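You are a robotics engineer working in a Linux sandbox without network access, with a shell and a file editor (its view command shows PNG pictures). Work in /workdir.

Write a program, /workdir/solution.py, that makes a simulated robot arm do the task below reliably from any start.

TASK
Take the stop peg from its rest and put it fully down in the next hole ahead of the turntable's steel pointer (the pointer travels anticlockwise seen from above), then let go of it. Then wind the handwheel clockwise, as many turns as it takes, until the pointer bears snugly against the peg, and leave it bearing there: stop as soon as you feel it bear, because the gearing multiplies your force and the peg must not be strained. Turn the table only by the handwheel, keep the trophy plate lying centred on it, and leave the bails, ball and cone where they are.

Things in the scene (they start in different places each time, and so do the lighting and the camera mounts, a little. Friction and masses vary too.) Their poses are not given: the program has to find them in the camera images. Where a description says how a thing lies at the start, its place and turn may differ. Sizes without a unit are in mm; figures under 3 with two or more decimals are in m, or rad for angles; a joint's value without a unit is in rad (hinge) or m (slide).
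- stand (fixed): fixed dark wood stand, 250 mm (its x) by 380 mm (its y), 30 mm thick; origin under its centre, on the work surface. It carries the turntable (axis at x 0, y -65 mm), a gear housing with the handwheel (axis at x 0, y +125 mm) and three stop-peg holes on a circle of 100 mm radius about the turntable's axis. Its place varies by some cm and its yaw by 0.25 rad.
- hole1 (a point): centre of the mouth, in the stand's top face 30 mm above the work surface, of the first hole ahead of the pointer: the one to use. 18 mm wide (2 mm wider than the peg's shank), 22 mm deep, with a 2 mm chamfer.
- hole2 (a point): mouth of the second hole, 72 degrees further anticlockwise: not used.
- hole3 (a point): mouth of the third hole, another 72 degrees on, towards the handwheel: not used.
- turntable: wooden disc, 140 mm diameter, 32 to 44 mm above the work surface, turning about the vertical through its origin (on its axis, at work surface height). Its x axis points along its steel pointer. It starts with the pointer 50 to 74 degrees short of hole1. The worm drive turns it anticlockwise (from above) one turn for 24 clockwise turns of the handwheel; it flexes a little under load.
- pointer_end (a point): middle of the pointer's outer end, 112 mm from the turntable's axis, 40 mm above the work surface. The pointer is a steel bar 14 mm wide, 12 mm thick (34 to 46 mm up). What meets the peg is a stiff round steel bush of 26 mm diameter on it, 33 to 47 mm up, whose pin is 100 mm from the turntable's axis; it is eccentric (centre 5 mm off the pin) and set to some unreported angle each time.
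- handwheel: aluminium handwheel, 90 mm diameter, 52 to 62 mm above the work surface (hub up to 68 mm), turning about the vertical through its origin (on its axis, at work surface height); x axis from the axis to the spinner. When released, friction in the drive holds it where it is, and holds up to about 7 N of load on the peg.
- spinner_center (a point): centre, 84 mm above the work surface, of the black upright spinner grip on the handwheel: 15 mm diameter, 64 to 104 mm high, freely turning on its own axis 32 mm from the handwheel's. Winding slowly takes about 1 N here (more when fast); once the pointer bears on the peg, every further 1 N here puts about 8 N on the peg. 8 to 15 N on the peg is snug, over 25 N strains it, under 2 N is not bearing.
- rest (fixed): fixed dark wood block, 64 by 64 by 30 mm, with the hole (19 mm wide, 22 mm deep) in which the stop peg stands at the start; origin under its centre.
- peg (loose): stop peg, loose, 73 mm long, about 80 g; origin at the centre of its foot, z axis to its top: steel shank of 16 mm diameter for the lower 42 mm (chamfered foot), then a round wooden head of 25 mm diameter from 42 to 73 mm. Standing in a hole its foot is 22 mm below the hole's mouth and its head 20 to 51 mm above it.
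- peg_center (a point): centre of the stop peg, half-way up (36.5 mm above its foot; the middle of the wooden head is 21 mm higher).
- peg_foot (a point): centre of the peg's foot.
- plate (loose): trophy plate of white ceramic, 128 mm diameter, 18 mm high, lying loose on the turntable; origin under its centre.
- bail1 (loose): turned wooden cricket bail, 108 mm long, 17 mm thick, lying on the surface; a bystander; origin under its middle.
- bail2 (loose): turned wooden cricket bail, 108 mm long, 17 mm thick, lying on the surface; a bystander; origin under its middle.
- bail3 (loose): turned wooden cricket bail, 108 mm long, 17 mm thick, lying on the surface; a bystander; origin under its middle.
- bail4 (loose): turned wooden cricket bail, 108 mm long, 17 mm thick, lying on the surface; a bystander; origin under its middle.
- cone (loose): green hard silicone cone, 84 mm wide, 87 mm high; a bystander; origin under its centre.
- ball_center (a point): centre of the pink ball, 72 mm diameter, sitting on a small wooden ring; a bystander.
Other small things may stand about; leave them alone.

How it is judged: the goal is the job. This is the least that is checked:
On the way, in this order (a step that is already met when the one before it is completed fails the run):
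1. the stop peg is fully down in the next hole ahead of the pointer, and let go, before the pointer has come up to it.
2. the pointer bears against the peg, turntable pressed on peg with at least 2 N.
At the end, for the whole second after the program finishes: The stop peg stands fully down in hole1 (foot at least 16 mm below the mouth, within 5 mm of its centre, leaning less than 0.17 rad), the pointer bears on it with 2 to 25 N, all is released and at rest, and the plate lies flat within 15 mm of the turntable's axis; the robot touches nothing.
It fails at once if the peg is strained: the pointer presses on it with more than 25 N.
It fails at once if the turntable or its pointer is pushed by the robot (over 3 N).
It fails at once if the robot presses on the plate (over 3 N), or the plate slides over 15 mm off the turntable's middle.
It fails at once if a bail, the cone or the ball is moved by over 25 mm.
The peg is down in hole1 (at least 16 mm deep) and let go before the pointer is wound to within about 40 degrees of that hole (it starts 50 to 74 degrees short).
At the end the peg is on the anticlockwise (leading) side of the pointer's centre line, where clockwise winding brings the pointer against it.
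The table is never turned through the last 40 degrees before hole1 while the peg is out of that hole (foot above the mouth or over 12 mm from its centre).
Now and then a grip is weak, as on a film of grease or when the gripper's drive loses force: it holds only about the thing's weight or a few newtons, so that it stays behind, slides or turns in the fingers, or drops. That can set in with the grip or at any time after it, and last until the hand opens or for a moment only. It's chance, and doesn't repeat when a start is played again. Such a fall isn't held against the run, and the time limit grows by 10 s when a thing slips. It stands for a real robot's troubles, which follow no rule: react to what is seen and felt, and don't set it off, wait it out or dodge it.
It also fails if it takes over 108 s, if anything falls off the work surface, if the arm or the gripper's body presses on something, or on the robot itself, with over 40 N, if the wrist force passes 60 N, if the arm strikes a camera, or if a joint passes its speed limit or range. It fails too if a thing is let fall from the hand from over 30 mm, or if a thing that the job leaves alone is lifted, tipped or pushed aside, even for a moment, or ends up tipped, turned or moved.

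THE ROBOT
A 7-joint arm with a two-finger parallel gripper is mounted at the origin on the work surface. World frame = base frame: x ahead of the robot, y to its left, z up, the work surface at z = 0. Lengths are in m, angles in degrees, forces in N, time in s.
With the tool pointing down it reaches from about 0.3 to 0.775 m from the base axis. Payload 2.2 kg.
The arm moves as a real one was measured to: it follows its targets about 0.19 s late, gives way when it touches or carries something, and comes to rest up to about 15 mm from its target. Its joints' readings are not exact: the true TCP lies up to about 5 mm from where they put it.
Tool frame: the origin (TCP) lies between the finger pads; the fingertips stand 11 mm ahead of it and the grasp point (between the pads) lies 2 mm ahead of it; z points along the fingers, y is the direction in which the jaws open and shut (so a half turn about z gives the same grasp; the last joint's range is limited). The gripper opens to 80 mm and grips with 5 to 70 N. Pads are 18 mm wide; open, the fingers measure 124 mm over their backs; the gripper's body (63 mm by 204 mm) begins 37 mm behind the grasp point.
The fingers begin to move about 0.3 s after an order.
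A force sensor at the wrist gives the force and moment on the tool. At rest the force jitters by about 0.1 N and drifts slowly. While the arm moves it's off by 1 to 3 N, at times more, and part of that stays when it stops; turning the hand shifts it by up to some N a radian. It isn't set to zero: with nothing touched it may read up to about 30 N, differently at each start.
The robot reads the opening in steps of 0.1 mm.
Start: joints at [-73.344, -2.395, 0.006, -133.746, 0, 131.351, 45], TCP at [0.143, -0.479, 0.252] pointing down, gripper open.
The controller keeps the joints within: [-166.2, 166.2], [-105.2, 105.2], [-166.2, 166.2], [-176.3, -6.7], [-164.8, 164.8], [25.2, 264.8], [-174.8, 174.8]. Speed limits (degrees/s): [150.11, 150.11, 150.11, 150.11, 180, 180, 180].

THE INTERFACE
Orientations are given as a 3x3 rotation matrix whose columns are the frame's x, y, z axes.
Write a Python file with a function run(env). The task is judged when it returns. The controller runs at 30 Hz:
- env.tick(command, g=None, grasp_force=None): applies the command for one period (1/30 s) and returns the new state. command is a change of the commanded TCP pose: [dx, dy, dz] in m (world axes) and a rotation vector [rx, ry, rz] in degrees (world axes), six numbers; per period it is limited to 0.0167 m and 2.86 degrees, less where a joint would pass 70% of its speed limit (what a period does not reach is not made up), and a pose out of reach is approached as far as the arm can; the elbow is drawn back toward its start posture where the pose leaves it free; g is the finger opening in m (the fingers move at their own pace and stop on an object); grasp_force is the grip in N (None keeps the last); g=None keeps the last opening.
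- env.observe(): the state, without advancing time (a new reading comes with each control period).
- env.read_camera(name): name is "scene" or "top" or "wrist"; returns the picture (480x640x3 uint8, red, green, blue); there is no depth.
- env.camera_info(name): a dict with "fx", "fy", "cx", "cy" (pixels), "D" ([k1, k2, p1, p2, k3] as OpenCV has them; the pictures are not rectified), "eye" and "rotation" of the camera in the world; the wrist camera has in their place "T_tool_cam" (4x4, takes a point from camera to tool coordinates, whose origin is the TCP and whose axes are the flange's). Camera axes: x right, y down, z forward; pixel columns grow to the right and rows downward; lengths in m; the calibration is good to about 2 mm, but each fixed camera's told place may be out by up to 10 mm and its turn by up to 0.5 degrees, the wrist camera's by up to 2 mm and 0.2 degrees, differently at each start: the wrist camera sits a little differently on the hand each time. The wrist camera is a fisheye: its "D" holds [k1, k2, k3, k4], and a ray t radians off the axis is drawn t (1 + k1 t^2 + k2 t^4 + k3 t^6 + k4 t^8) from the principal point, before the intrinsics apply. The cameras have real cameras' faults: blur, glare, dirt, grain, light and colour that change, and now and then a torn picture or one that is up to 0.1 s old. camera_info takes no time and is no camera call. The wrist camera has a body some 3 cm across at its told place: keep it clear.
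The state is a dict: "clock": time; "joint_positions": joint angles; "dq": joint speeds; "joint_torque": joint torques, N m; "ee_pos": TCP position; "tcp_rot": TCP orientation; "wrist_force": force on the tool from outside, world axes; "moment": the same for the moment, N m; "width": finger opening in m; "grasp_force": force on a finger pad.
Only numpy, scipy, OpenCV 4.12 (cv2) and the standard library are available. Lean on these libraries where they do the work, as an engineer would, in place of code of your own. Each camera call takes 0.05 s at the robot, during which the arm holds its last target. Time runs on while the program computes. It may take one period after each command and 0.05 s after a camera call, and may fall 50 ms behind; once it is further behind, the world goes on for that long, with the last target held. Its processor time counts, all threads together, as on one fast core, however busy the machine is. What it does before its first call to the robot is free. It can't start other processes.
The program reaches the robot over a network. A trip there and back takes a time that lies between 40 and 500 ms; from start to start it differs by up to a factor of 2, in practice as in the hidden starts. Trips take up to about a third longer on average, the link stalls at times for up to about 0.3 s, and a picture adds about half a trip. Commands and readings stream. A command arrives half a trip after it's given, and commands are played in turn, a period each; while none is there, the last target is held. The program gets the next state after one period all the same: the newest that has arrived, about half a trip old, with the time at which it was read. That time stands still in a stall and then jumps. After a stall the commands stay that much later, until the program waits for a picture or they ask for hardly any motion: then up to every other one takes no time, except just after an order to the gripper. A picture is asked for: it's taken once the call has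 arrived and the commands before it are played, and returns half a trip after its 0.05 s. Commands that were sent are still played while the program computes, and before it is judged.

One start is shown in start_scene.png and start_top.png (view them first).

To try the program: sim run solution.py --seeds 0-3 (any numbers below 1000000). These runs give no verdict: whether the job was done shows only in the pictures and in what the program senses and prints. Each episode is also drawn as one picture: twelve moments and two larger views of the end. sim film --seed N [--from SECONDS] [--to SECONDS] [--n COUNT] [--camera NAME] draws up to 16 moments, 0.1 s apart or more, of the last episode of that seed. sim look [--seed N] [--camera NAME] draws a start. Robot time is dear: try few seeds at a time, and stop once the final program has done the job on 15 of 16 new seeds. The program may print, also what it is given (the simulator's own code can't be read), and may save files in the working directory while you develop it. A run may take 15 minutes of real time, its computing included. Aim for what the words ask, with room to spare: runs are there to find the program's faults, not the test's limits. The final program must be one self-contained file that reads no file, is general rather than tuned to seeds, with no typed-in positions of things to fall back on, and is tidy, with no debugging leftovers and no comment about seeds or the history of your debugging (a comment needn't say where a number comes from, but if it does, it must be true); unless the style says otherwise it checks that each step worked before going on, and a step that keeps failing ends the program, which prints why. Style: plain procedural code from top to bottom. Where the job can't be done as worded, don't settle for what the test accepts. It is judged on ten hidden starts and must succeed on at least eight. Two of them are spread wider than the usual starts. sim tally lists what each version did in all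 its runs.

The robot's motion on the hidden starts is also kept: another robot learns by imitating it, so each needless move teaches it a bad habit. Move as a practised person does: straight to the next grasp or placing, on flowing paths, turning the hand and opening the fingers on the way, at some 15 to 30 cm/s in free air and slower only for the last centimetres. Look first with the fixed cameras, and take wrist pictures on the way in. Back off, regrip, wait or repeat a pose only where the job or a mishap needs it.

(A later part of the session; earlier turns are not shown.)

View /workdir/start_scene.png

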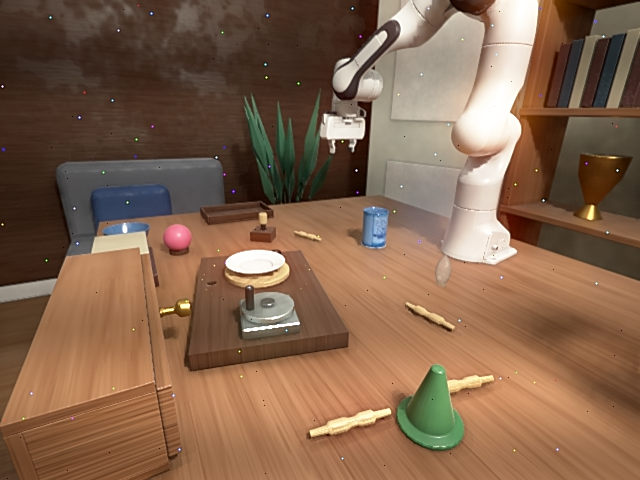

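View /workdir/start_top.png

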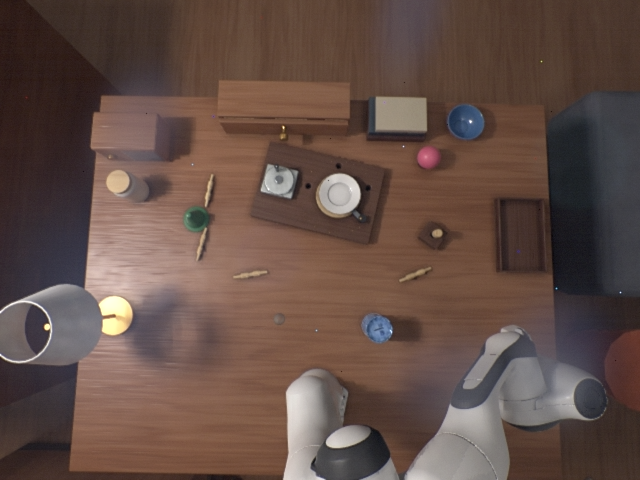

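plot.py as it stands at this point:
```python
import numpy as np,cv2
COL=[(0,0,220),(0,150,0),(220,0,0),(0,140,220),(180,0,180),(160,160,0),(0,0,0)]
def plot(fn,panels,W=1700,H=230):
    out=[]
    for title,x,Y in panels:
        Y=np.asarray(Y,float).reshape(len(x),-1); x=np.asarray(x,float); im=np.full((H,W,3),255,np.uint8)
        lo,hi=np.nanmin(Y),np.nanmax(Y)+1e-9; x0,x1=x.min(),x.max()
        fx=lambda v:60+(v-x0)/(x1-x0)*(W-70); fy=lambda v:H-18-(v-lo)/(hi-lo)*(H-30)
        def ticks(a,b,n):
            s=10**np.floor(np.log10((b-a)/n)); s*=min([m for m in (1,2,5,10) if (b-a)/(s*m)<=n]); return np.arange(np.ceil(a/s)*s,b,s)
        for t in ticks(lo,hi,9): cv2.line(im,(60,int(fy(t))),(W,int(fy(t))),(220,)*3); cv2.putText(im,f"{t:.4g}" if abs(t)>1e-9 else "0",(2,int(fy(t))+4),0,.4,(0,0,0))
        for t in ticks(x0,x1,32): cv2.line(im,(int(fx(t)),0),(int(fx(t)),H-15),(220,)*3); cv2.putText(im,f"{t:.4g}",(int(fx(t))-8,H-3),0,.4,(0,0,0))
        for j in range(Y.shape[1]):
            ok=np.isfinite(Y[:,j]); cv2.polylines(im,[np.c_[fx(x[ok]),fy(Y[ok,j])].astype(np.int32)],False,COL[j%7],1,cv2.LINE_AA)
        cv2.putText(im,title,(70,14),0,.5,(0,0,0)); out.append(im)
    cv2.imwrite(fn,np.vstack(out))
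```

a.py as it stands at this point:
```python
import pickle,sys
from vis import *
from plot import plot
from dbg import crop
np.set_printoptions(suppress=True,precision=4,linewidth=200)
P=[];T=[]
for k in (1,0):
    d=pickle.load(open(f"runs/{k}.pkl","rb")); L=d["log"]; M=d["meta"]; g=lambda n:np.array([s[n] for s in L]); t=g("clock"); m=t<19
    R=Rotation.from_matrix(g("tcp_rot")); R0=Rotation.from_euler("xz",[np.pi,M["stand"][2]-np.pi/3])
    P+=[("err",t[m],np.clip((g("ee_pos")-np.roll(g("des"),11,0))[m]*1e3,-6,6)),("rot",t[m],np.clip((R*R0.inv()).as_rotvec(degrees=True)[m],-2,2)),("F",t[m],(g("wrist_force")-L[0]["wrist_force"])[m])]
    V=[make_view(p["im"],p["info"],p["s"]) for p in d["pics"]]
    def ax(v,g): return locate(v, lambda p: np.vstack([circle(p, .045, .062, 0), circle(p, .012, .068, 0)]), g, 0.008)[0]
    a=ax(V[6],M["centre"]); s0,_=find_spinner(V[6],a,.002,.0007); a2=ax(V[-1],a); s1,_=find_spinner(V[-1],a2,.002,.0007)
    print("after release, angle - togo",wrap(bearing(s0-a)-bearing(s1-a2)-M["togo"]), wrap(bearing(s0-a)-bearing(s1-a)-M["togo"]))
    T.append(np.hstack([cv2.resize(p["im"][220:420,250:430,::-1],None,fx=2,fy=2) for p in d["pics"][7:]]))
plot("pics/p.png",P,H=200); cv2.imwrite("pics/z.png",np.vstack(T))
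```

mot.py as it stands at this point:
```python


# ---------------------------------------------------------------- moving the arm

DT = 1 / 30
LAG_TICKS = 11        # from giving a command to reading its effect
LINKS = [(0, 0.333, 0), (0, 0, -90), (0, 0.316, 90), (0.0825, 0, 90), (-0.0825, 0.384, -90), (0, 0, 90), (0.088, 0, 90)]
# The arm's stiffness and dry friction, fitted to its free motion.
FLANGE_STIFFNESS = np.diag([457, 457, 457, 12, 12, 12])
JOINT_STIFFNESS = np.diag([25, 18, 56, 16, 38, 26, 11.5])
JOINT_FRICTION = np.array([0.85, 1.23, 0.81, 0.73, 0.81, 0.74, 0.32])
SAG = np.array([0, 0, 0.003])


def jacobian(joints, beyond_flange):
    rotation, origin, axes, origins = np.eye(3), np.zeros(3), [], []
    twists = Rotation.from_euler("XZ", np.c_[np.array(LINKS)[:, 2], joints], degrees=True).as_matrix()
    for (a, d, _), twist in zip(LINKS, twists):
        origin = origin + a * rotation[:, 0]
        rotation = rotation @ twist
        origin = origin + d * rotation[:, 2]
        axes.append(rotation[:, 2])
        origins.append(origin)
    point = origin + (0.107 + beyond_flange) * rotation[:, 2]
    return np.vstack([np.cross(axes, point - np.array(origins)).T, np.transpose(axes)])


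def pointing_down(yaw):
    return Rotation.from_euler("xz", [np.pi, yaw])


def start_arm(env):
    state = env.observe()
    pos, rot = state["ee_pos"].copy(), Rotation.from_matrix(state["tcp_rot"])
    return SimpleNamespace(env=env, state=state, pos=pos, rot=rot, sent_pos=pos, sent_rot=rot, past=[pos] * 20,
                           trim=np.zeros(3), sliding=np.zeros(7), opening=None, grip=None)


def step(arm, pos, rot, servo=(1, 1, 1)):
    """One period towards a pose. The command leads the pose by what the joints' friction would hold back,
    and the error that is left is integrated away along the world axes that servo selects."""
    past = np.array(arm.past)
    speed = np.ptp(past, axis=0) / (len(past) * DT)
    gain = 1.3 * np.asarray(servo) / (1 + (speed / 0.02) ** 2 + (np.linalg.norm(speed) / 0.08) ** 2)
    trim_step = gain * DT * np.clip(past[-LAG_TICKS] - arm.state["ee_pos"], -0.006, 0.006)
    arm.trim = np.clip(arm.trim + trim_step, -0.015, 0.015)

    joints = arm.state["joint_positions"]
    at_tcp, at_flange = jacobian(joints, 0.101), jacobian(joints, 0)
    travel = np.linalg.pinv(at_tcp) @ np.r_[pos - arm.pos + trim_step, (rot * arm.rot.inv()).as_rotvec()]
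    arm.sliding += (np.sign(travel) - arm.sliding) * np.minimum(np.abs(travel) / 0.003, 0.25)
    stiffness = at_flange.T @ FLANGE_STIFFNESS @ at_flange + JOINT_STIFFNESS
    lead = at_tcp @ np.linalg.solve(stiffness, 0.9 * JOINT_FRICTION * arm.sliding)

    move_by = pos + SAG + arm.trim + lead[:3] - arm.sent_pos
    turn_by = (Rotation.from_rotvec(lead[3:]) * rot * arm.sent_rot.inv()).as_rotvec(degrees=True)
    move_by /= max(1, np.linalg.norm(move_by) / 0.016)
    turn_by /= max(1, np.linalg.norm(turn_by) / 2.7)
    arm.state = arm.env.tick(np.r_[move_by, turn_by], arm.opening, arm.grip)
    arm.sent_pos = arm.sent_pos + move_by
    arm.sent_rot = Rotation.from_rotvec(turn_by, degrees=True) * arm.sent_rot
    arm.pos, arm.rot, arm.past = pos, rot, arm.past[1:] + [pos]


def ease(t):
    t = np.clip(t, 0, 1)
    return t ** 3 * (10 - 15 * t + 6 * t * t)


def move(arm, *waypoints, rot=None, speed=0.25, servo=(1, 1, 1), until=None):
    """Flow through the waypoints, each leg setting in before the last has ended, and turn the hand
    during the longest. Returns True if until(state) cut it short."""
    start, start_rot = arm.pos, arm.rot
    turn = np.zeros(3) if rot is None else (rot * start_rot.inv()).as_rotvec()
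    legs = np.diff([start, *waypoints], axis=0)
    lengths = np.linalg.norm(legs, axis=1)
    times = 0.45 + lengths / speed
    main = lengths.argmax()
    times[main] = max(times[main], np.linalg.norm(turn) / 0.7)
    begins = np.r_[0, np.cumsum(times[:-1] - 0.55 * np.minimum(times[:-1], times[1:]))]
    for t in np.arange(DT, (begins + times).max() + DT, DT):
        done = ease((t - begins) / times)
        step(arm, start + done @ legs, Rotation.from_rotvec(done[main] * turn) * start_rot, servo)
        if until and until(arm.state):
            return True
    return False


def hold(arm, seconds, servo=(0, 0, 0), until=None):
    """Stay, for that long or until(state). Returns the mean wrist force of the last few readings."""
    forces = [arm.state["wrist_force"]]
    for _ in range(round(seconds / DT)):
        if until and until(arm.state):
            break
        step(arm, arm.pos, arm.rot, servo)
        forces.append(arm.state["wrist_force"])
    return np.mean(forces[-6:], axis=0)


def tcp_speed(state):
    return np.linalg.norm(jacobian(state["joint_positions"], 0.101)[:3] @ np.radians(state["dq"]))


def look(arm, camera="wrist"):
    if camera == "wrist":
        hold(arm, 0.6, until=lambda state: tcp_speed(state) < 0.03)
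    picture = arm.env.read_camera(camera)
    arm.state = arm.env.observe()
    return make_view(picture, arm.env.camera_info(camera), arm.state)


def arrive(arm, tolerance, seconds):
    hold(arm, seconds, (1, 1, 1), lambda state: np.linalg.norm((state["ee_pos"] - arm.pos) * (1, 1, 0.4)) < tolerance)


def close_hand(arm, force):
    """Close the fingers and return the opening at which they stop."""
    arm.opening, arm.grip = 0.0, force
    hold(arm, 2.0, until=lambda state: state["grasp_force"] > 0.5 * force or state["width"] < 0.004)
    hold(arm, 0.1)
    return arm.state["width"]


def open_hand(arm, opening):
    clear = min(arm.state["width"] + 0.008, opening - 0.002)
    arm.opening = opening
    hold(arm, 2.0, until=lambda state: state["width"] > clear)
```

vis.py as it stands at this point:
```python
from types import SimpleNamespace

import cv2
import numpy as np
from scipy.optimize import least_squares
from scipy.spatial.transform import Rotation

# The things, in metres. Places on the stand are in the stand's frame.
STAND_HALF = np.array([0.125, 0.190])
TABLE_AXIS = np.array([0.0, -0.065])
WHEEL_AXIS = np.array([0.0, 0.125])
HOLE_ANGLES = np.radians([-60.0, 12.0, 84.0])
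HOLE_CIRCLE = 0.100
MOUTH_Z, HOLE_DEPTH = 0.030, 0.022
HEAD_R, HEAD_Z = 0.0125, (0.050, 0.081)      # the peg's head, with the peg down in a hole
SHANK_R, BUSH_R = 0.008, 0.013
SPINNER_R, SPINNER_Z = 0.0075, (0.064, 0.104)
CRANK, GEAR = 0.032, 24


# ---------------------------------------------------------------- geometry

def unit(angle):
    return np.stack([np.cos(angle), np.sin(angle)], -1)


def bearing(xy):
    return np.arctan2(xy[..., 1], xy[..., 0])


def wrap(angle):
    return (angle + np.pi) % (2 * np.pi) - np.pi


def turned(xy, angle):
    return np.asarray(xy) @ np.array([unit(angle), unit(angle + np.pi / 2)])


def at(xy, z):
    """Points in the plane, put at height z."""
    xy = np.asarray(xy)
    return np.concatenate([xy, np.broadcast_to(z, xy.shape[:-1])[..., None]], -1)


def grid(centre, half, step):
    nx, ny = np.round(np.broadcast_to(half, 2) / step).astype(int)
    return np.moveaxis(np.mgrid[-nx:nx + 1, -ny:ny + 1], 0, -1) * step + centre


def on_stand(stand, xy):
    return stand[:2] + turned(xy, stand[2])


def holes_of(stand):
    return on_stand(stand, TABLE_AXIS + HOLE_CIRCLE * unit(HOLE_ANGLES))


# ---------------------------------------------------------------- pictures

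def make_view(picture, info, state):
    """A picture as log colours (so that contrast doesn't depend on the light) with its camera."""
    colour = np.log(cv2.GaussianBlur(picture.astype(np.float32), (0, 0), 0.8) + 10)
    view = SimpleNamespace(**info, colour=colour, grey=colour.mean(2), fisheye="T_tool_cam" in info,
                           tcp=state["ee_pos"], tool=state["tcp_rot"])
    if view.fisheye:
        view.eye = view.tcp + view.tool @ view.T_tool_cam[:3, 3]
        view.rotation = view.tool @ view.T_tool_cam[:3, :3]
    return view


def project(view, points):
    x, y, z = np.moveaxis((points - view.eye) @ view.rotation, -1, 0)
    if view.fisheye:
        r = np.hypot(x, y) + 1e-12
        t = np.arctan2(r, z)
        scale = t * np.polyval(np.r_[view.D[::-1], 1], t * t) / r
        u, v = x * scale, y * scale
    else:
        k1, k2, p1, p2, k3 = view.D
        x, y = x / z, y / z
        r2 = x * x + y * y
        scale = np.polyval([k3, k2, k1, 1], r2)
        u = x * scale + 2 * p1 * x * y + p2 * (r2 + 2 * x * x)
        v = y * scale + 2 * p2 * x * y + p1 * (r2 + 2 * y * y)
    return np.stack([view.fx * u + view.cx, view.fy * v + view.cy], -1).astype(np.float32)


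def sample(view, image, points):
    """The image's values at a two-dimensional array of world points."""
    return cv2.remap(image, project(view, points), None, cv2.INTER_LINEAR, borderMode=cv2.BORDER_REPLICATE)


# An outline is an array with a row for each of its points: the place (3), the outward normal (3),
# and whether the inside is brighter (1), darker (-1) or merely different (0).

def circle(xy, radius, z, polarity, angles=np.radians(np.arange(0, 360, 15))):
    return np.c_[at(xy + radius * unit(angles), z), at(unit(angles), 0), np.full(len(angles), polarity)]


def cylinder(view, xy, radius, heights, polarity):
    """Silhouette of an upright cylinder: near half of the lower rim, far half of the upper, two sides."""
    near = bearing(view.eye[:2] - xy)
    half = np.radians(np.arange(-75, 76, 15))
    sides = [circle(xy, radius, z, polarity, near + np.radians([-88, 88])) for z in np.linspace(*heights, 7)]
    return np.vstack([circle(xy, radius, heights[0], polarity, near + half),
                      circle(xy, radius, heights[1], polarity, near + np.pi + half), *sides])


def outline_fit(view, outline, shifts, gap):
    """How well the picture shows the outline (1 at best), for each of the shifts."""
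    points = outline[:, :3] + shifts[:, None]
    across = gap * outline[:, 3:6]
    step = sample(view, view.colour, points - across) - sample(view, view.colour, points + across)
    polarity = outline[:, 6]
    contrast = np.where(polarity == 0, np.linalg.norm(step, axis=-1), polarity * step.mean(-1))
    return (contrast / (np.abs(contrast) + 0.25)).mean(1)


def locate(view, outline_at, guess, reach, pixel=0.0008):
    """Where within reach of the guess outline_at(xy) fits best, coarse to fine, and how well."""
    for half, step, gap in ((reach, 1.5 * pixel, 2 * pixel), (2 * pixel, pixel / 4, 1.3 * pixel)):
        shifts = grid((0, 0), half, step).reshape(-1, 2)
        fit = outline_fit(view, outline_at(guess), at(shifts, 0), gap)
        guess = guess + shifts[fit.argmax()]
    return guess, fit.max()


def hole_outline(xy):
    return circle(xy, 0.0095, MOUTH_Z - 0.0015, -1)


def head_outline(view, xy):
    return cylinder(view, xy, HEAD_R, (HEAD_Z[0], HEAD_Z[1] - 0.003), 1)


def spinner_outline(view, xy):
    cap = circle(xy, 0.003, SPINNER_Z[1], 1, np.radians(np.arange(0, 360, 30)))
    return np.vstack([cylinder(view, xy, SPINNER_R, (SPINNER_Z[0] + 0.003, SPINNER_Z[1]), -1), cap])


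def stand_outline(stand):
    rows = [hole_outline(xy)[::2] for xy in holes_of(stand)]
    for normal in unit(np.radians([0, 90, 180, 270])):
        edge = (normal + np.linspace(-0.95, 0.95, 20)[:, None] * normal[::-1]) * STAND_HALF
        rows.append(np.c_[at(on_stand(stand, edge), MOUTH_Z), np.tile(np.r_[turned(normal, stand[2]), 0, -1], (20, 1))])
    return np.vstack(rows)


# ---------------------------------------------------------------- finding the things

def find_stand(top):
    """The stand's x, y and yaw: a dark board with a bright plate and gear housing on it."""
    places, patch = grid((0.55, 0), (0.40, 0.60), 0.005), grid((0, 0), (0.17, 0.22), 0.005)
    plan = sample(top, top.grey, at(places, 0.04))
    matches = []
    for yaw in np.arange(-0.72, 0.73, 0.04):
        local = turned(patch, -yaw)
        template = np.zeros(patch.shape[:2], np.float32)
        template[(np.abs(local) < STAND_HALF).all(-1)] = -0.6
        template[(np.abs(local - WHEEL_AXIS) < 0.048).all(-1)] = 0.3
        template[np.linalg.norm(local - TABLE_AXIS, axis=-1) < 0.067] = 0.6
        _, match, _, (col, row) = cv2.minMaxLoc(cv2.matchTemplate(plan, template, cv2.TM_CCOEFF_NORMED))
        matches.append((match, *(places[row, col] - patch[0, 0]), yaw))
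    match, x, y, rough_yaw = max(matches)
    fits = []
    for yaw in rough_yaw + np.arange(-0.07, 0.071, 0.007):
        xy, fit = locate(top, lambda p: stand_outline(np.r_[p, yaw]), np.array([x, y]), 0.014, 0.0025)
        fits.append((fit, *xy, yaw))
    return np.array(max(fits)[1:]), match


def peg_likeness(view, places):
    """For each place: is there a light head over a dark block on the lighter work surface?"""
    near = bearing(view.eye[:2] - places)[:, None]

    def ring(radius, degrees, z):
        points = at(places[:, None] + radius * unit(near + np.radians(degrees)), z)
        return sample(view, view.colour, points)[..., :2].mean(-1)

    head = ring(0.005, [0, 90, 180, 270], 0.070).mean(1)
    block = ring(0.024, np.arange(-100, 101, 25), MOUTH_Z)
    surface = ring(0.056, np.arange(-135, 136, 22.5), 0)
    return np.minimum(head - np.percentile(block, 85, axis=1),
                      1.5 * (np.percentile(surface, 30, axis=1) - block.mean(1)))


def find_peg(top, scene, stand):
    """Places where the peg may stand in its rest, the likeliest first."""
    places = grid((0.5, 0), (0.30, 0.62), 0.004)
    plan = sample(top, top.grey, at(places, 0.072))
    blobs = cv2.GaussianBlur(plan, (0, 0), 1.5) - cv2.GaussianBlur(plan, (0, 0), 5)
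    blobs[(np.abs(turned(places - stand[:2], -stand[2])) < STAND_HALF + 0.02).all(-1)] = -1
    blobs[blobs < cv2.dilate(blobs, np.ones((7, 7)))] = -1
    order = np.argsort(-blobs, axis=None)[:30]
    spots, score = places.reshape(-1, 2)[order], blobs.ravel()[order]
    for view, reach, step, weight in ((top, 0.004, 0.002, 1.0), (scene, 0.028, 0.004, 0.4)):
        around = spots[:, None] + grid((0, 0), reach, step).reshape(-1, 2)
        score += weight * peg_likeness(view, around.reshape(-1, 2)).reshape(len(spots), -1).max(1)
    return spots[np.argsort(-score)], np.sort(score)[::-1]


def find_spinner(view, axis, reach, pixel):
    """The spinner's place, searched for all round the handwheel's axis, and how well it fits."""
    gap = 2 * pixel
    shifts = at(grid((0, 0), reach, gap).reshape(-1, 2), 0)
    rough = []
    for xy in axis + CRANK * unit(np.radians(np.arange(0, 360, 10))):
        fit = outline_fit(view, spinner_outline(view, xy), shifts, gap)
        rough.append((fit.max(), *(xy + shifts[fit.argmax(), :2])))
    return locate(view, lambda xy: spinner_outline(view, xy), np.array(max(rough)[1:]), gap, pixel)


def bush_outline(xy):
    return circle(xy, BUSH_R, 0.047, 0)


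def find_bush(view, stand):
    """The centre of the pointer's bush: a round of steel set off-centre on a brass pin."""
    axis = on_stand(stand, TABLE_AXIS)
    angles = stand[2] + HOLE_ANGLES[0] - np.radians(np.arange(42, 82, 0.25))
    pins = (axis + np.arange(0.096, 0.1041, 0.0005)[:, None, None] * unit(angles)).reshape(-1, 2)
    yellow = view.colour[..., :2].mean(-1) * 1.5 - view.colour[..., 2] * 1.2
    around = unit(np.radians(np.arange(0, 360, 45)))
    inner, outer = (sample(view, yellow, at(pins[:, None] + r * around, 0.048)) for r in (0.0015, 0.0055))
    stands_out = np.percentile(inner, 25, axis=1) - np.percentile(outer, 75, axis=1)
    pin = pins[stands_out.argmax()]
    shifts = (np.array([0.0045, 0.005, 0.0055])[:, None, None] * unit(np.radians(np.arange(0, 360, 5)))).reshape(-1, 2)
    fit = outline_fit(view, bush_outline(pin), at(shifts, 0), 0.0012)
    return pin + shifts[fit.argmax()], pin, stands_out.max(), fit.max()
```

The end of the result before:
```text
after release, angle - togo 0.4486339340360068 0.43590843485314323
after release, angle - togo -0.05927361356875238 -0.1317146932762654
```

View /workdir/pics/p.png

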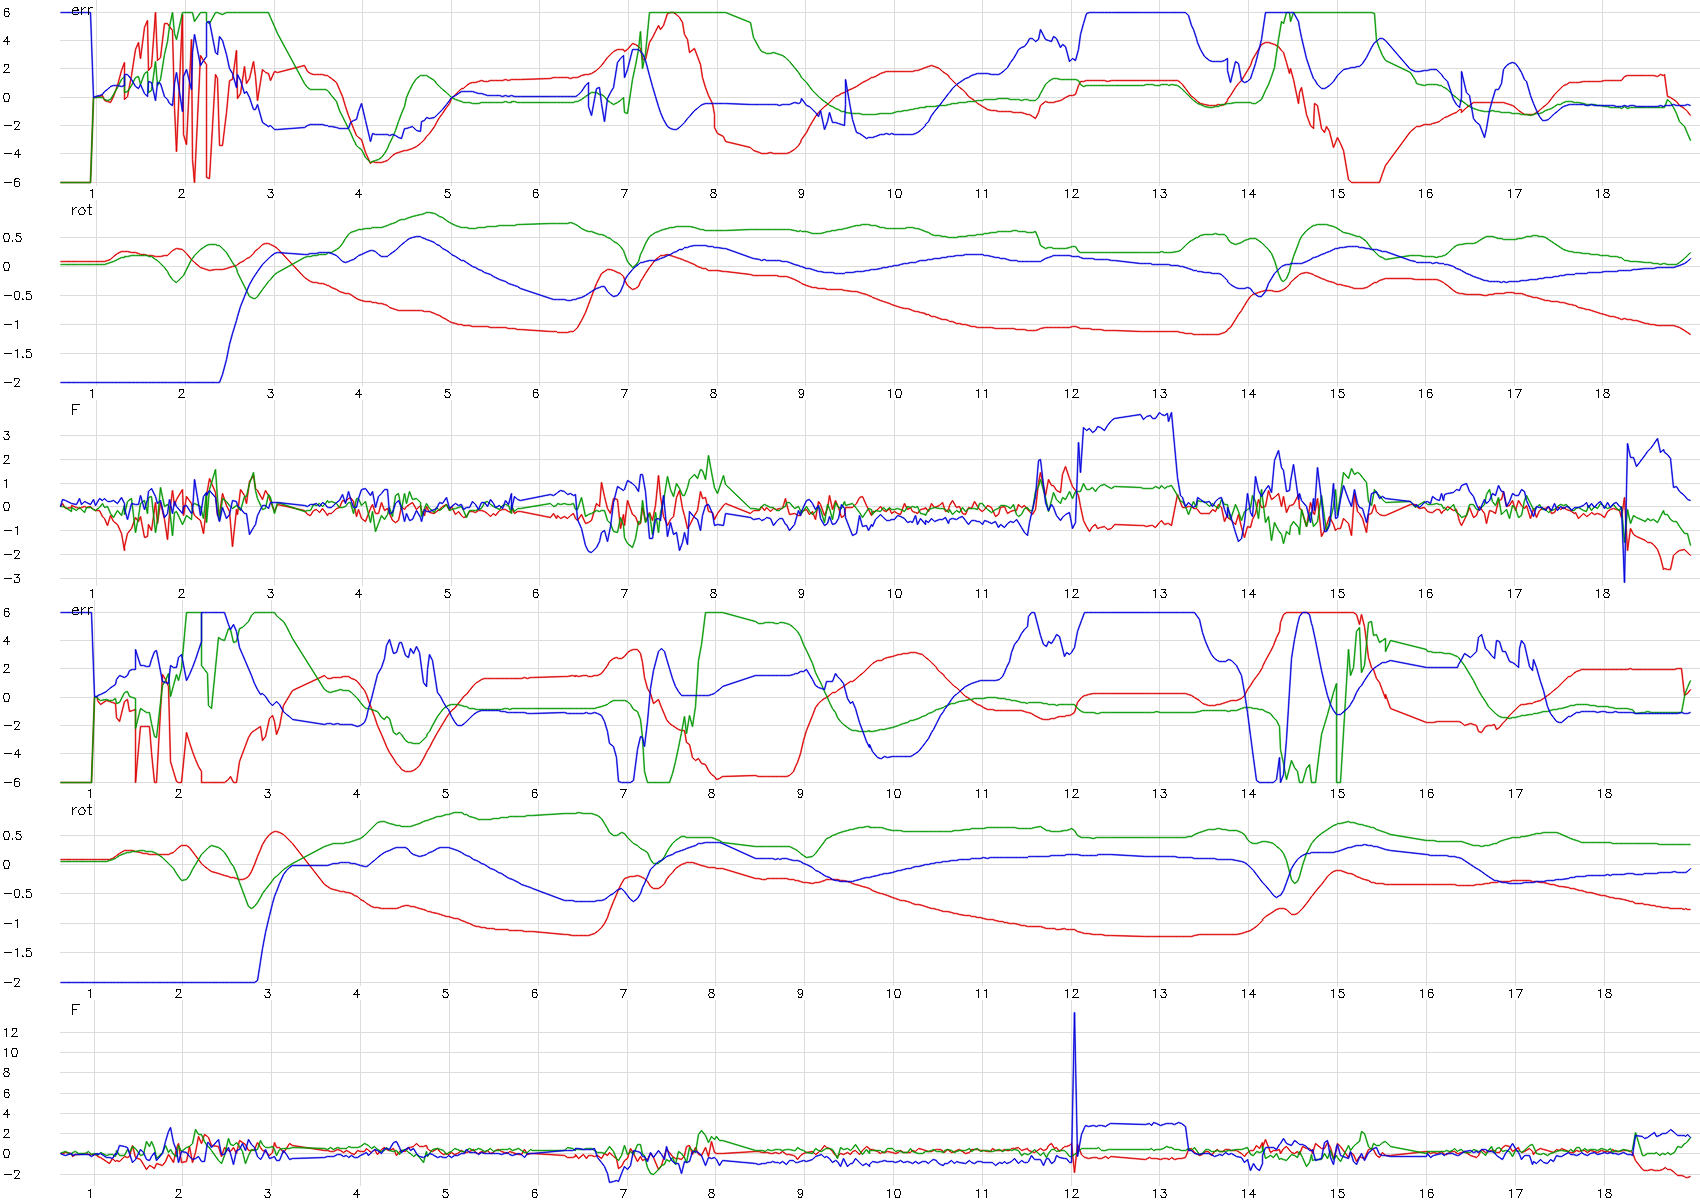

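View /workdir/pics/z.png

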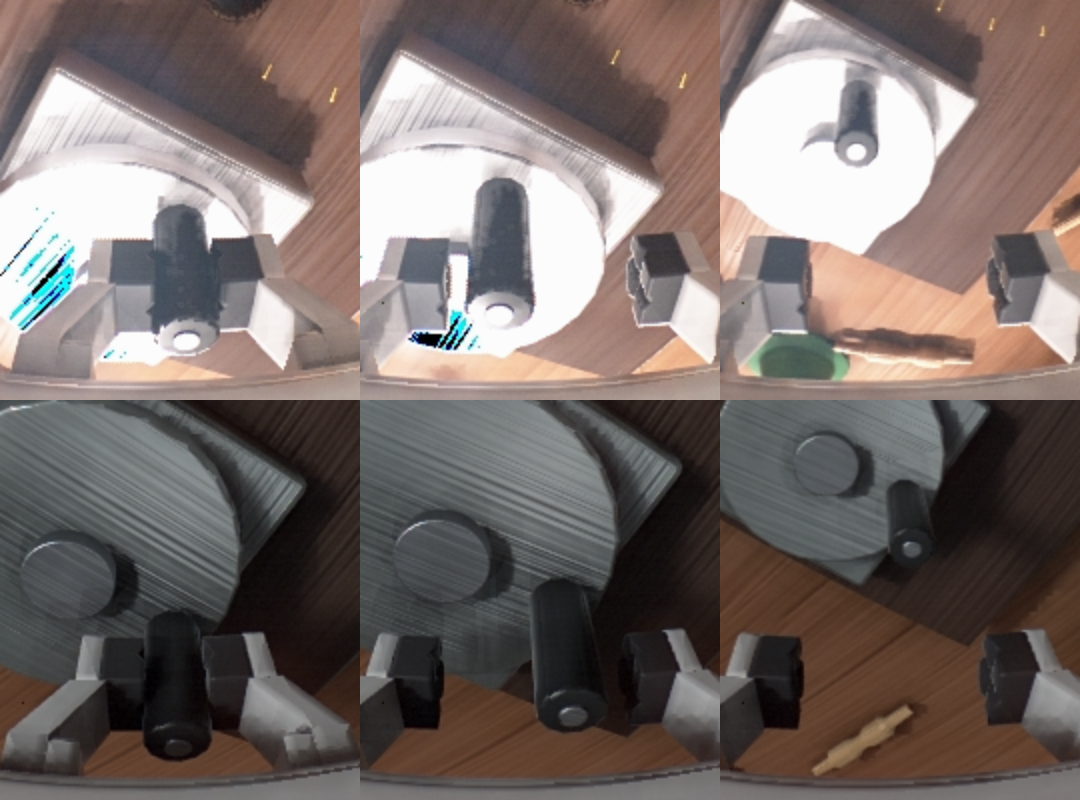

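```bash
cd /workdir; cat vis.py mot.py > sol_tmp.py; cat > a.py <<'E'
import pickle,sys
from sol_tmp import *
from plot import plot
P=[]
for k in (0,1):
    d=pickle.load(open(f"runs/{k}.pkl","rb")); L=d["log"]; g=lambda n:np.array([s[n] for s in L]); t=g("clock"); q=g("joint_positions"); dq=g("dq")
    N=np.array([np.linalg.svd(jacobian(x,.101))[2][-1] for x in q]); N*=np.sign(N[:,:1])
    a=(N*dq).sum(1); b=(N*(q[0]-q)).sum(1); b3=N[:,2]*(0-q[:,2])
    X=np.c_[b,b3]; m=t>2; print(np.linalg.lstsq(X[m],a[m],rcond=None)[0],np.linalg.lstsq(X[m,:1],a[m],rcond=None)[:2],np.linalg.lstsq(X[m,1:],a[m],rcond=None)[:2])
    P+=[("n.dq, n.(q0-q), q3 only",t,np.c_[a,b/10,b3/2]),("q3 q5",t,q[:,[2,4]])]
plot("pics/p.png",P)
E
python3 a.py
```

View /workdir/pics/p.png

```text
[-0.00196869  0.85901393] (array([-0.02003041]), array([4528.64647495])) (array([0.86612759]), array([1551.26995598]))
[0.00170612 0.83527934] (array([-0.03073525]), array([4235.67028379])) (array([0.82864377]), array([1341.39396451]))
```

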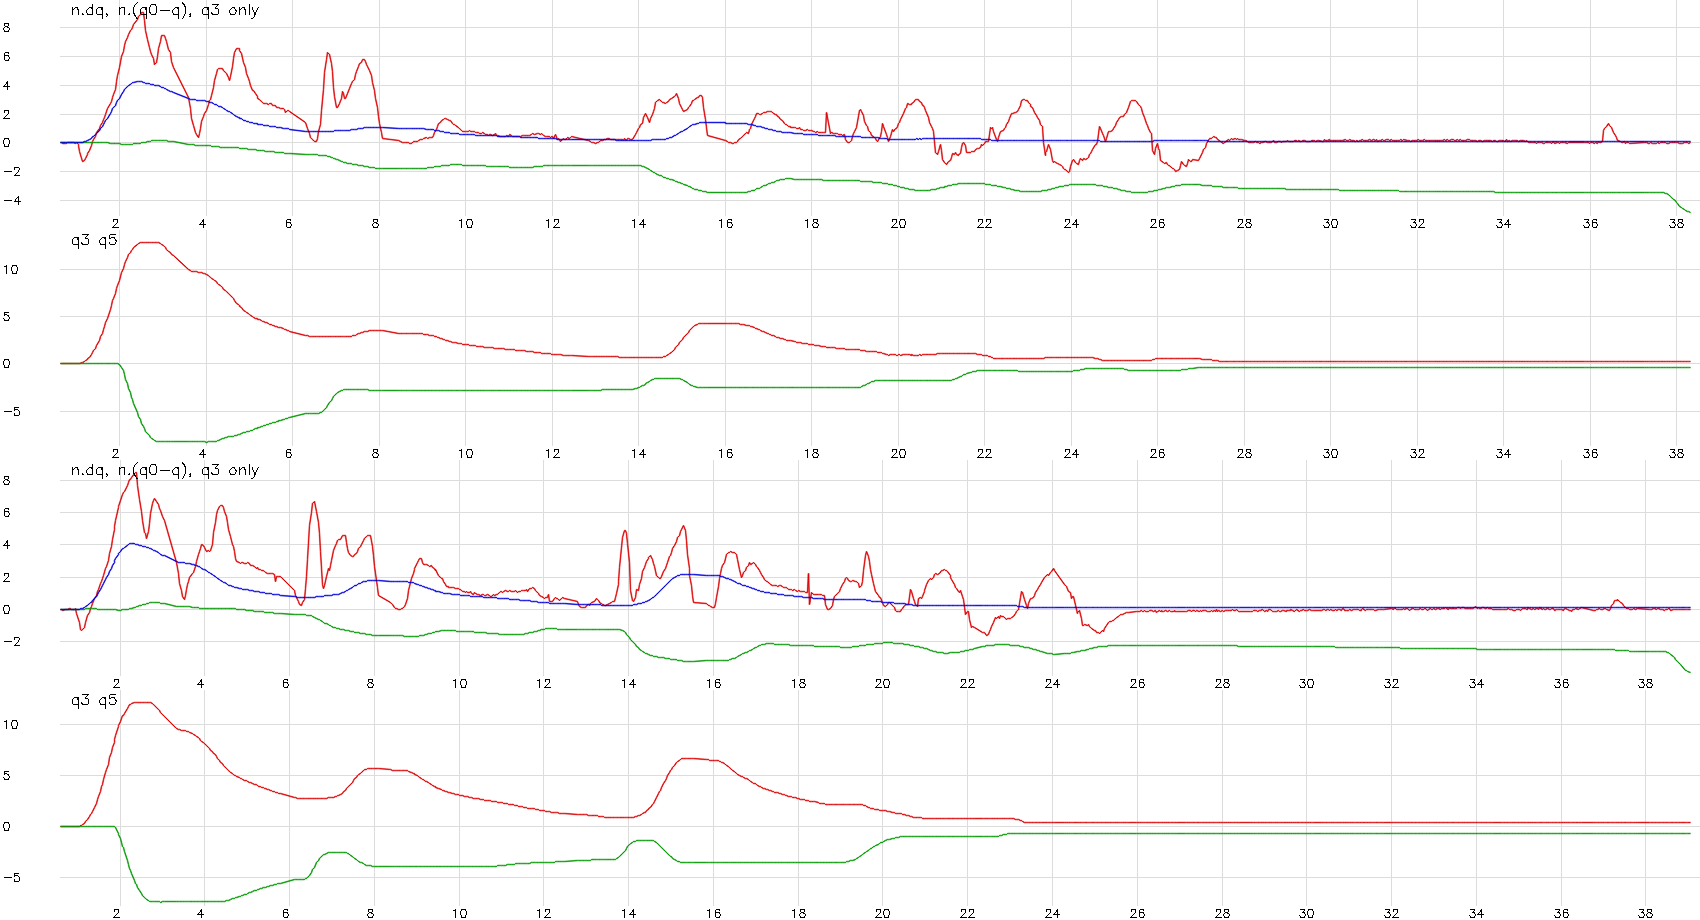

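```bash
cd /workdir; python3 - <<'E'
s=open("mot.py").read()
s=s.replace("LAG_TICKS = 11 ","LAG_TICKS = 8  ")
s=s.replace("SAG = np.array([0, 0, 0.003])","DAMPING_TIME = 0.11   # the damping holds the arm back by its speed times this\nELBOW_RETURN = 0.9    # per second, of the third joint towards zero\nSAG = np.array([0, 0, 0.003])")
a=s.index("def step("); b=s.index("def ease(")
s=s[:a]+'''def step(arm, pos, rot, servo=(1, 1, 1), push=(0, 0, 0)):
    """One period towards a pose. The command leads the pose by what damping, joint friction and the force
    to push with would hold back. The error that is left is integrated away along the axes servo selects."""
    past = np.array(arm.past)
    speed = np.ptp(past, axis=0) / (len(past) * DT)
    gain = 1.3 * np.asarray(servo) / (1 + (speed / 0.02) ** 2 + (np.linalg.norm(speed) / 0.08) ** 2)
    trim_step = gain * DT * np.clip(past[-LAG_TICKS] - arm.state["ee_pos"], -0.006, 0.006)
    arm.trim = np.clip(arm.trim + trim_step, -0.015, 0.015)

    joints = arm.state["joint_positions"]
    at_tcp, at_flange = jacobian(joints, 0.101), jacobian(joints, 0)
    motion = np.r_[pos - arm.pos, (rot * arm.rot.inv()).as_rotvec()]
    elbow = -np.eye(7)[2] * np.radians(joints[2]) * ELBOW_RETURN * DT
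    travel = elbow + np.linalg.pinv(at_tcp) @ (motion + np.r_[trim_step, 0, 0, 0] - at_tcp @ elbow)
    arm.sliding += (np.sign(travel) - arm.sliding) * np.minimum(np.abs(travel) / 0.002, 0.35)
    stiffness = at_flange.T @ FLANGE_STIFFNESS @ at_flange + JOINT_STIFFNESS
    torque = 0.9 * JOINT_FRICTION * arm.sliding + push @ at_tcp[:3]
    lead = at_tcp @ np.linalg.solve(stiffness, torque) + motion * DAMPING_TIME / DT

    move_by = pos + SAG + arm.trim + lead[:3] - arm.sent_pos
    turn_by = (Rotation.from_rotvec(lead[3:]) * rot * arm.sent_rot.inv()).as_rotvec(degrees=True)
    move_by /= max(1, np.linalg.norm(move_by) / 0.016)
    turn_by /= max(1, np.linalg.norm(turn_by) / 2.7)
    arm.state = arm.env.tick(np.r_[move_by, turn_by], arm.opening, arm.grip)
    arm.sent_pos = arm.sent_pos + move_by
    arm.sent_rot = Rotation.from_rotvec(turn_by, degrees=True) * arm.sent_rot
    arm.pos, arm.rot, arm.past = pos, rot, arm.past[1:] + [pos]


'''+s[b:]
s=s.replace('''    arm.opening, arm.grip = 0.0, force
    hold(arm, 2.0, until=lambda state: state["grasp_force"] > 0.5 * force or state["width"] < 0.004)
    hold(arm, 0.1)
''','''    arm.opening, arm.grip = 0.0, force
    hold(arm, 0.5, (1, 1, 1))
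    hold(arm, 1.5, until=lambda state: state["grasp_force"] > 0.5 * force or state["width"] < 0.004)
''')
a=s.index("def arrive("); b=s.index("def close_hand(")
s=s[:a]+s[b:]
s=s.replace('''    arm.state = arm.env.observe()
    return make_view(picture, arm.env.camera_info(camera), arm.state)''','''    arm.state, arm.past = arm.env.observe(), arm.past[LAG_TICKS:] + [arm.pos] * LAG_TICKS
    return make_view(picture, arm.env.camera_info(camera), arm.state)''')
open("mot.py","w").write(s)
s=open("vis.py").read()
a=s.index("def bush_outline(")
s=s[:a]+'''def wheel_outline(xy):
    return np.vstack([circle(xy, 0.045, 0.062, 0, np.radians(np.arange(0, 360, 10))), circle(xy, 0.0115, 0.068, 0)])


def find_holes(view, stand):
    """The stand's pose, measured afresh from its first two holes, and how well the first one fits."""
    first, second = holes_of(stand)[:2]
    shift, _ = locate(view, lambda d: np.vstack([hole_outline(first + d), hole_outline(second + d)]), np.zeros(2), 0.02, 0.0012)
    hole1, fit1 = locate(view, hole_outline, first + shift, 0.006)
    hole2, fit2 = locate(view, hole_outline, second + hole1 - first, 0.007)
    yaw = stand[2] + (fit2 > 0.25) * wrap(bearing(hole2 - hole1) - bearing(second - first))
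    return np.r_[hole1 - holes_of(np.r_[0, 0, yaw])[0], yaw], fit1


def find_winding(view, stand):
    """The handwheel's angle still to go until the pointer's bush meets the peg, and whether it is plain to see.
    The bush is a round of steel set off-centre on a brass pin."""
    axis, hole_angle = on_stand(stand, TABLE_AXIS), stand[2] + HOLE_ANGLES[0]
    angles = hole_angle - np.radians(np.arange(45, 79, 0.25))
    pins = (axis + np.arange(0.096, 0.1041, 0.0005)[:, None, None] * unit(angles)).reshape(-1, 2)
    yellow = view.colour @ np.float32([0.75, 0.75, -1.2])
    around = unit(np.radians(np.arange(0, 360, 45)))
    inner, outer = (sample(view, yellow, at(pins[:, None] + r * around, 0.048)) for r in (0.0015, 0.0055))
    brass = np.percentile(inner, 25, axis=1) - np.percentile(outer, 75, axis=1)
    pin = pins[brass.argmax()]
    offsets = (np.array([0.0045, 0.005, 0.0055])[:, None, None] * unit(np.radians(np.arange(0, 360, 5)))).reshape(-1, 2)
    fit = outline_fit(view, circle(pin, BUSH_R, 0.047, 0), at(offsets, 0), 0.0012)
    bush = pin + offsets[fit.argmax()] - axis
    radius, apart = np.linalg.norm(bush), BUSH_R + SHANK_R
    touching = np.arccos((radius ** 2 + HOLE_CIRCLE ** 2 - apart ** 2) / (2 * radius * HOLE_CIRCLE))
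    print("bush", brass.max(), fit.max(), np.linalg.norm(pin - axis))
    return GEAR * (wrap(hole_angle - bearing(bush)) - touching), brass.max() > 0.15 and fit.max() > 0.3


def find_foot_in_hand(view, foot, upright):
    """Where the held peg's foot is in the tool frame, and how well the head fits there. The peg was gripped
    with its foot at foot and its axis along upright; the jaws centre it, and it may have slid along its axis."""
    frame = np.c_[np.cross([0, 1, 0], upright), np.cross(upright, np.cross([0, 1, 0], upright)), upright]
    standing = np.array([0, 0, MOUTH_Z - HOLE_DEPTH])
    seen = SimpleNamespace(**vars(view))
    seen.eye = (view.T_tool_cam[:3, 3] - foot) @ frame + standing
    seen.rotation = frame.T @ view.T_tool_cam[:3, :3]
    outline = head_outline(seen, np.zeros(2)) * [1, 1, 1, 1, 1, 1, 0]
    shifts = np.insert(grid((0, 0), (0.005, 0.022), 0.0004).reshape(-1, 2), 0, 0, axis=1)
    fit = outline_fit(seen, outline, shifts, 0.0007)
    return foot + frame @ shifts[fit.argmax()], fit.max()
'''
open("vis.py","w").write(s)
E
cat > task.py <<'E'


# ---------------------------------------------------------------- the peg

FOOT_Z = MOUTH_Z - HOLE_DEPTH
PEG_GRIP_Z, PEG_HOVER_Z = 0.066, 0.131
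UP = np.array([0, 0, 1.0])


class GiveUp(Exception):
    pass


def peg_lost(state):
    return state["width"] < 0.020


def grip_standing_peg(arm, guess, hand):
    """Go to the peg standing near guess and grip its head. Returns its place, or None if it isn't there."""
    arm.opening = 0.050
    move(arm, at(guess, PEG_HOVER_Z), rot=hand)
    view = look(arm)
    peg, fit = locate(view, lambda xy: head_outline(view, xy), guess, 0.028)
    print("peg", peg, fit, arm.state["clock"])
    if fit < 0.2:
        return None
    move(arm, at(peg, 0.110), at(peg, PEG_GRIP_Z), speed=0.08)
    close_hand(arm, 40)
    print("gripped", arm.state["width"], arm.state["ee_pos"] - arm.pos, arm.state["clock"])
    return peg


def insert_peg(arm, hole, foot):
    """Lower the held peg into the hole until it stands on something. Returns the foot's height."""
    def foot_at(state):
        return state["ee_pos"] + state["tcp_rot"] @ foot

    def pressing(state):
        return state["wrist_force"][2] - free[2] > 4

    free = arm.state["wrist_force"]
    over = at(hole, 0) - arm.state["tcp_rot"] @ foot
    move(arm, over + (MOUTH_Z + 0.012) * UP, over + (FOOT_Z - 0.005) * UP, speed=(0.08, 0.03), servo=(1, 1, 0), until=pressing)
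    hold(arm, 0.2)
    print("inserted", foot_at(arm.state) - at(hole, FOOT_Z), arm.state["wrist_force"] - free, arm.state["clock"])
    return foot_at(arm.state)[2]


def place_peg(arm, stand, spots):
    hand = pointing_down(stand[2] + HOLE_ANGLES[0])
    peg = grip_standing_peg(arm, spots[0], hand)
    stand = stand + np.r_[peg - spots[0], 0]
    foot = (at(peg, FOOT_Z) - arm.state["ee_pos"]) @ arm.state["tcp_rot"]
    upright = UP @ arm.state["tcp_rot"]
    if move(arm, at(peg, PEG_HOVER_Z), at(holes_of(stand)[0], PEG_HOVER_Z), until=peg_lost):
        hold(arm, 1.5)
        look(arm)
        look(arm, "top")
        raise GiveUp("lost")
    view = look(arm)
    stand, fit = find_holes(view, stand)
    winding, sure = find_winding(view, stand)
    seen, fit2 = find_foot_in_hand(view, foot, upright)
    print("hole", stand, fit, winding, sure, "foot", foot, seen - foot, fit2, arm.state["clock"])
    foot[1] = seen[1]
    height = insert_peg(arm, holes_of(stand)[0], foot)
    after, fit2 = find_foot_in_hand(look(arm), foot, upright)
    print("after", after - seen, fit2)
    if height > FOOT_Z + 0.006:
        raise GiveUp("not in")
    open_hand(arm, 0.050)
    arm.env.meta.update(stand=stand, peg=peg, foot=foot, upright=upright)
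    return stand, winding, sure


# ---------------------------------------------------------------- the handwheel

SPINNER_GRIP_Z, SPINNER_HOVER_Z = 0.090, 0.150
FAST, SLOW, CREEP = 2.6, 0.4, 0.05   # rad/s at the handwheel
SNUG = 1.35                          # N at the spinner on top of the drive's drag: about 11 N on the peg


def grip_spinner(arm, stand, guess):
    """Go to the spinner and grip it. Returns the handwheel's angle, or None if that failed."""
    arm.opening = 0.045
    move(arm, at(arm.pos[:2], SPINNER_HOVER_Z), at(guess, SPINNER_HOVER_Z))
    view = look(arm)
    axis, fit0 = locate(view, wheel_outline, on_stand(stand, WHEEL_AXIS), 0.008)
    spinner, fit = find_spinner(view, axis, 0.002, 0.0007)
    print("spinner", spinner - guess, fit, axis - on_stand(stand, WHEEL_AXIS), fit0, np.linalg.norm(spinner - axis), arm.state["clock"])
    if fit < 0.15:
        return None
    move(arm, at(spinner, 0.128), at(spinner, SPINNER_GRIP_Z), speed=0.08)
    arm.free = hold(arm, 0.1, (1, 1, 1))
    close_hand(arm, 30)
    print("gripped", arm.state["width"], arm.state["ee_pos"] - arm.pos, arm.state["clock"])
    return None if spinner_lost(arm.state) else bearing(spinner - axis)


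def spinner_lost(state):
    return not 0.012 < state["width"] < 0.018


def fit_drag(record, wound):
    """Weights of the drag model (friction, damping, the sensor's offset), from the free winding so far."""
    record = np.array(record)
    record = record[(record[:, 0] < wound - 0.45) & (record[:, 3] > 0.1)]
    usual = np.array([1.1, 0.95, 0, 0])
    terms, force = record[:, 2:], record[:, 1]
    weight = np.exp((record[:, 0] - wound) / 6) / (0.5 + terms[:, 1])
    rows = np.vstack([terms * weight[:, None], np.eye(4) * 0.3])
    return usual + np.linalg.lstsq(rows, np.r_[(force - terms @ usual) * weight, np.zeros(4)], rcond=None)[0]


def wind(arm, wheel):
    """Wind clockwise until the pointer bears (True) or the spinner is lost (False)."""
    centre = arm.state["ee_pos"][:2] - CRANK * unit(wheel.zero - wheel.wound)
    arm.pos = at(arm.state["ee_pos"][:2], arm.pos[2])
    asked, rate, loads = wheel.wound, 0.0, [0.0]
    arm.env.meta.update(t0=arm.state["clock"], togo=wheel.expected, zero=arm.free, a0=wheel.zero)
    arm.env.meta["trace"] = trace = []
    while True:
        state = arm.state
        crank = state["ee_pos"][:2] - centre
        stray = np.linalg.norm(crank) - CRANK
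        if spinner_lost(state) or abs(stray) > 0.008:
            return False
        turn = wrap(wheel.zero - bearing(crank) - wheel.wound)
        wheel.wound += turn
        centre = centre + min(1.5 * abs(turn), 0.2) * stray * unit(bearing(crank))
        ahead = unit(bearing(crank) - np.pi / 2)
        force = (arm.free - state["wrist_force"])[:2] @ ahead
        terms = np.r_[1, tcp_velocity(state)[:2] @ ahead / CRANK, ahead]
        wheel.record.append(np.r_[wheel.wound, force, terms])
        drag = fit_drag(wheel.record, wheel.wound)
        loads.append(force - terms @ drag)
        load = np.mean(loads[-6:])
        trace.append(np.r_[state["clock"], wheel.wound, asked, force, terms[1], load, stray, drag])
        feeling = asked > wheel.feel_from
        if feeling and load > SNUG - 0.15:
            print("stop", wheel.wound - wheel.expected, load, drag, state["clock"])
            arm.env.meta.update(centre=centre)
            arm.push = at(rate * 0 * ahead, 0)
            return True
        if wheel.wound > wheel.expected + 3:
            raise GiveUp("the pointer has not met the peg where it should")
        if feeling:
            wanted = np.clip(0.36 * (SNUG - load), CREEP, SLOW)
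        else:
            wanted = min(FAST, np.sqrt(SLOW ** 2 + 2 * 2.5 * (wheel.feel_from - asked)))
        rate = min(wanted, rate + 4 * DT)
        asked += rate * DT
        angle = wheel.zero - asked
        step(arm, at(centre + CRANK * unit(angle), SPINNER_GRIP_Z), arm.rot, (0, 0, 0),
             at(0.95 * rate * unit(angle - np.pi / 2), 0))


def wind_to_peg(arm, stand, guess, winding, sure):
    wheel = SimpleNamespace(zero=None, wound=0.0, expected=winding, feel_from=winding - (0.7 if sure else 2.5), record=[])
    for _ in range(5):
        angle = grip_spinner(arm, stand, guess)
        if angle is not None:
            wheel.zero = angle if wheel.zero is None else wheel.zero
            wheel.wound += wrap(wheel.zero - angle - wheel.wound)
            bearing_on_peg = wind(arm, wheel)
            guess = on_stand(stand, WHEEL_AXIS) + CRANK * unit(wheel.zero - wheel.wound)
            if bearing_on_peg:
                open_hand(arm, 0.070)
                move(arm, at(arm.pos[:2], SPINNER_HOVER_Z), servo=(0, 0, 0))
                look(arm)
                return
        print("the spinner slipped from the fingers")
        open_hand(arm, 0.060)
    raise GiveUp("the spinner could not be held")


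def run(env):
    arm = start_arm(env)
    try:
        top, scene = look(arm, "top"), look(arm, "scene")
        rough, _ = find_stand(top)
        spinner, _ = find_spinner(top, on_stand(rough, WHEEL_AXIS), 0.002, 0.0018)
        stand, winding, sure = place_peg(arm, rough, find_peg(top, scene, rough)[0])
        wind_to_peg(arm, stand, spinner + on_stand(stand, WHEEL_AXIS) - on_stand(rough, WHEEL_AXIS), winding, sure)
    except GiveUp as reason:
        print("Stopped:", reason)
E
python3 - <<'E'
s=open("mot.py").read()
s=s.replace('''def tcp_speed(state):
    return np.linalg.norm(jacobian(state["joint_positions"], 0.101)[:3] @ np.radians(state["dq"]))''','''def tcp_velocity(state):
    return jacobian(state["joint_positions"], 0.101)[:3] @ np.radians(state["dq"])''').replace("tcp_speed(state) < 0.03","np.linalg.norm(tcp_velocity(state)) < 0.05")
s=s.replace("lengths / speed","lengths / np.asarray(speed)")
open("mot.py","w").write(s)
E
cat vis.py mot.py task.py wrap.py > dev.py; sim run dev.py --seeds 2-5
```

```text
seed 2: ran (10.93 s, 0.17 s of it while the program computed)
  peaks (forces smoothed over 0.04 s; joint_speed as a share of its limit): {'wrist_N': 3.6, 'joint_speed': 0.32}
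  printed:
    peg [ 0.5636 -0.4224] 0.4092388932798454 3.1917
    gripped 0.024083999999999998 [ 0.0014 -0.0011  0.0001] 5.325
    bush 0.6104531 0.46037662155457443 0.10050000000000002
    hole [ 0.5894  0.02   -0.2308] 0.5344456929720525 22.375761097043032 True foot [-0.0017  0.0007  0.0581] [ 0.     -0.0008 -0.0012] 0.525187297749068 7.8
    inserted [0.0009 0.0008 0.0161] [0.6812 0.7323 0.4247] 9.325
    after [ 0.      0.     -0.0008] 0.5347987133274246
    Stopped: not in
    saved 3
seed 3: ran (10.43 s, 0.21 s of it while the program computed)
  peaks (forces smoothed over 0.04 s; joint_speed as a share of its limit): {'wrist_N': 6.21, 'joint_speed': 0.26}
  printed:
    peg [ 0.5148 -0.4184] 0.38790479525544075 2.9167
    gripped 0.024191999999999998 [ 0.0013 -0.0011 -0.0003] 5.0583
    bush 0.77372396 0.7054151799873556 0.10149999999999998
    hole [ 0.5963 -0.0164  0.0784] 0.7711865442520588 20.271660242565947 True foot [-0.0017  0.0002  0.0577] [ 0.      0.     -0.0008] 0.6540403962897403 7.3167
    inserted [ 0.0003 -0.0021  0.0218] [-1.0252  0.8492  6.7212] 8.7917
    after [0. 0. 0.] 0.7060599637411731
    Stopped: not in
    saved 2
seed 4: ran (11.08 s, 0.19 s of it while the program computed)
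  peaks (forces smoothed over 0.04 s; joint_speed as a share of its limit): {'wrist_N': 5.97, 'joint_speed': 0.28}
  printed:
    peg [ 0.5164 -0.4588] 0.289163965305841 2.9167
    gripped 0.020843999999999998 [ 0.0005 -0.0007  0.0003] 5.2167
    bush 0.74943054 0.6506496857923679 0.1005
    hole [ 0.6114  0.0596 -0.2322] 0.7353015569434463 16.800158773625366 True foot [-0.0008 -0.0001  0.0583] [ 0.     -0.0008  0.0064] 0.4737440971150254 8.0333
    inserted [ 0.0025 -0.0016  0.0215] [-1.4803 -0.2173  7.2746] 9.5
    after [ 0.     -0.0005  0.0144] 0.48204572693929837
    Stopped: not in
    saved 4
seed 5: ran (11.24 s, 0.37 s of it while the program computed)
  peaks (forces smoothed over 0.04 s; joint_speed as a share of its limit): {'wrist_N': 4.44, 'joint_speed': 0.29}
  printed:
    peg [ 0.4278 -0.3266] 0.5764944364488164 3.1
    gripped 0.024083999999999998 [ 0.0014 -0.0006 -0.0016] 5.3083
    bush 0.6320926 0.6239897306915273 0.10149999999999999
    hole [ 0.6099 -0.042  -0.1372] 0.7642187074159845 24.919240371871027 True foot [-0.001   0.0008  0.0564] [-0.     -0.0012 -0.0012] 0.6152438760061307 7.475
    inserted [0.0012 0.     0.0159] [0.8527 0.7819 0.4674] 9.225
    after [-0.      0.0008 -0.0004] 0.637002283128027
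    Stopped: not in
    saved 5
seed 2 drawn, picture: /workdir/pics/film_21_2.png
seed 3 drawn, picture: /workdir/pics/film_21_3.png
seed 4 drawn, picture: /workdir/pics/film_21_4.png
seed 5 drawn, picture: /workdir/pics/film_21_5.png
4 run
```

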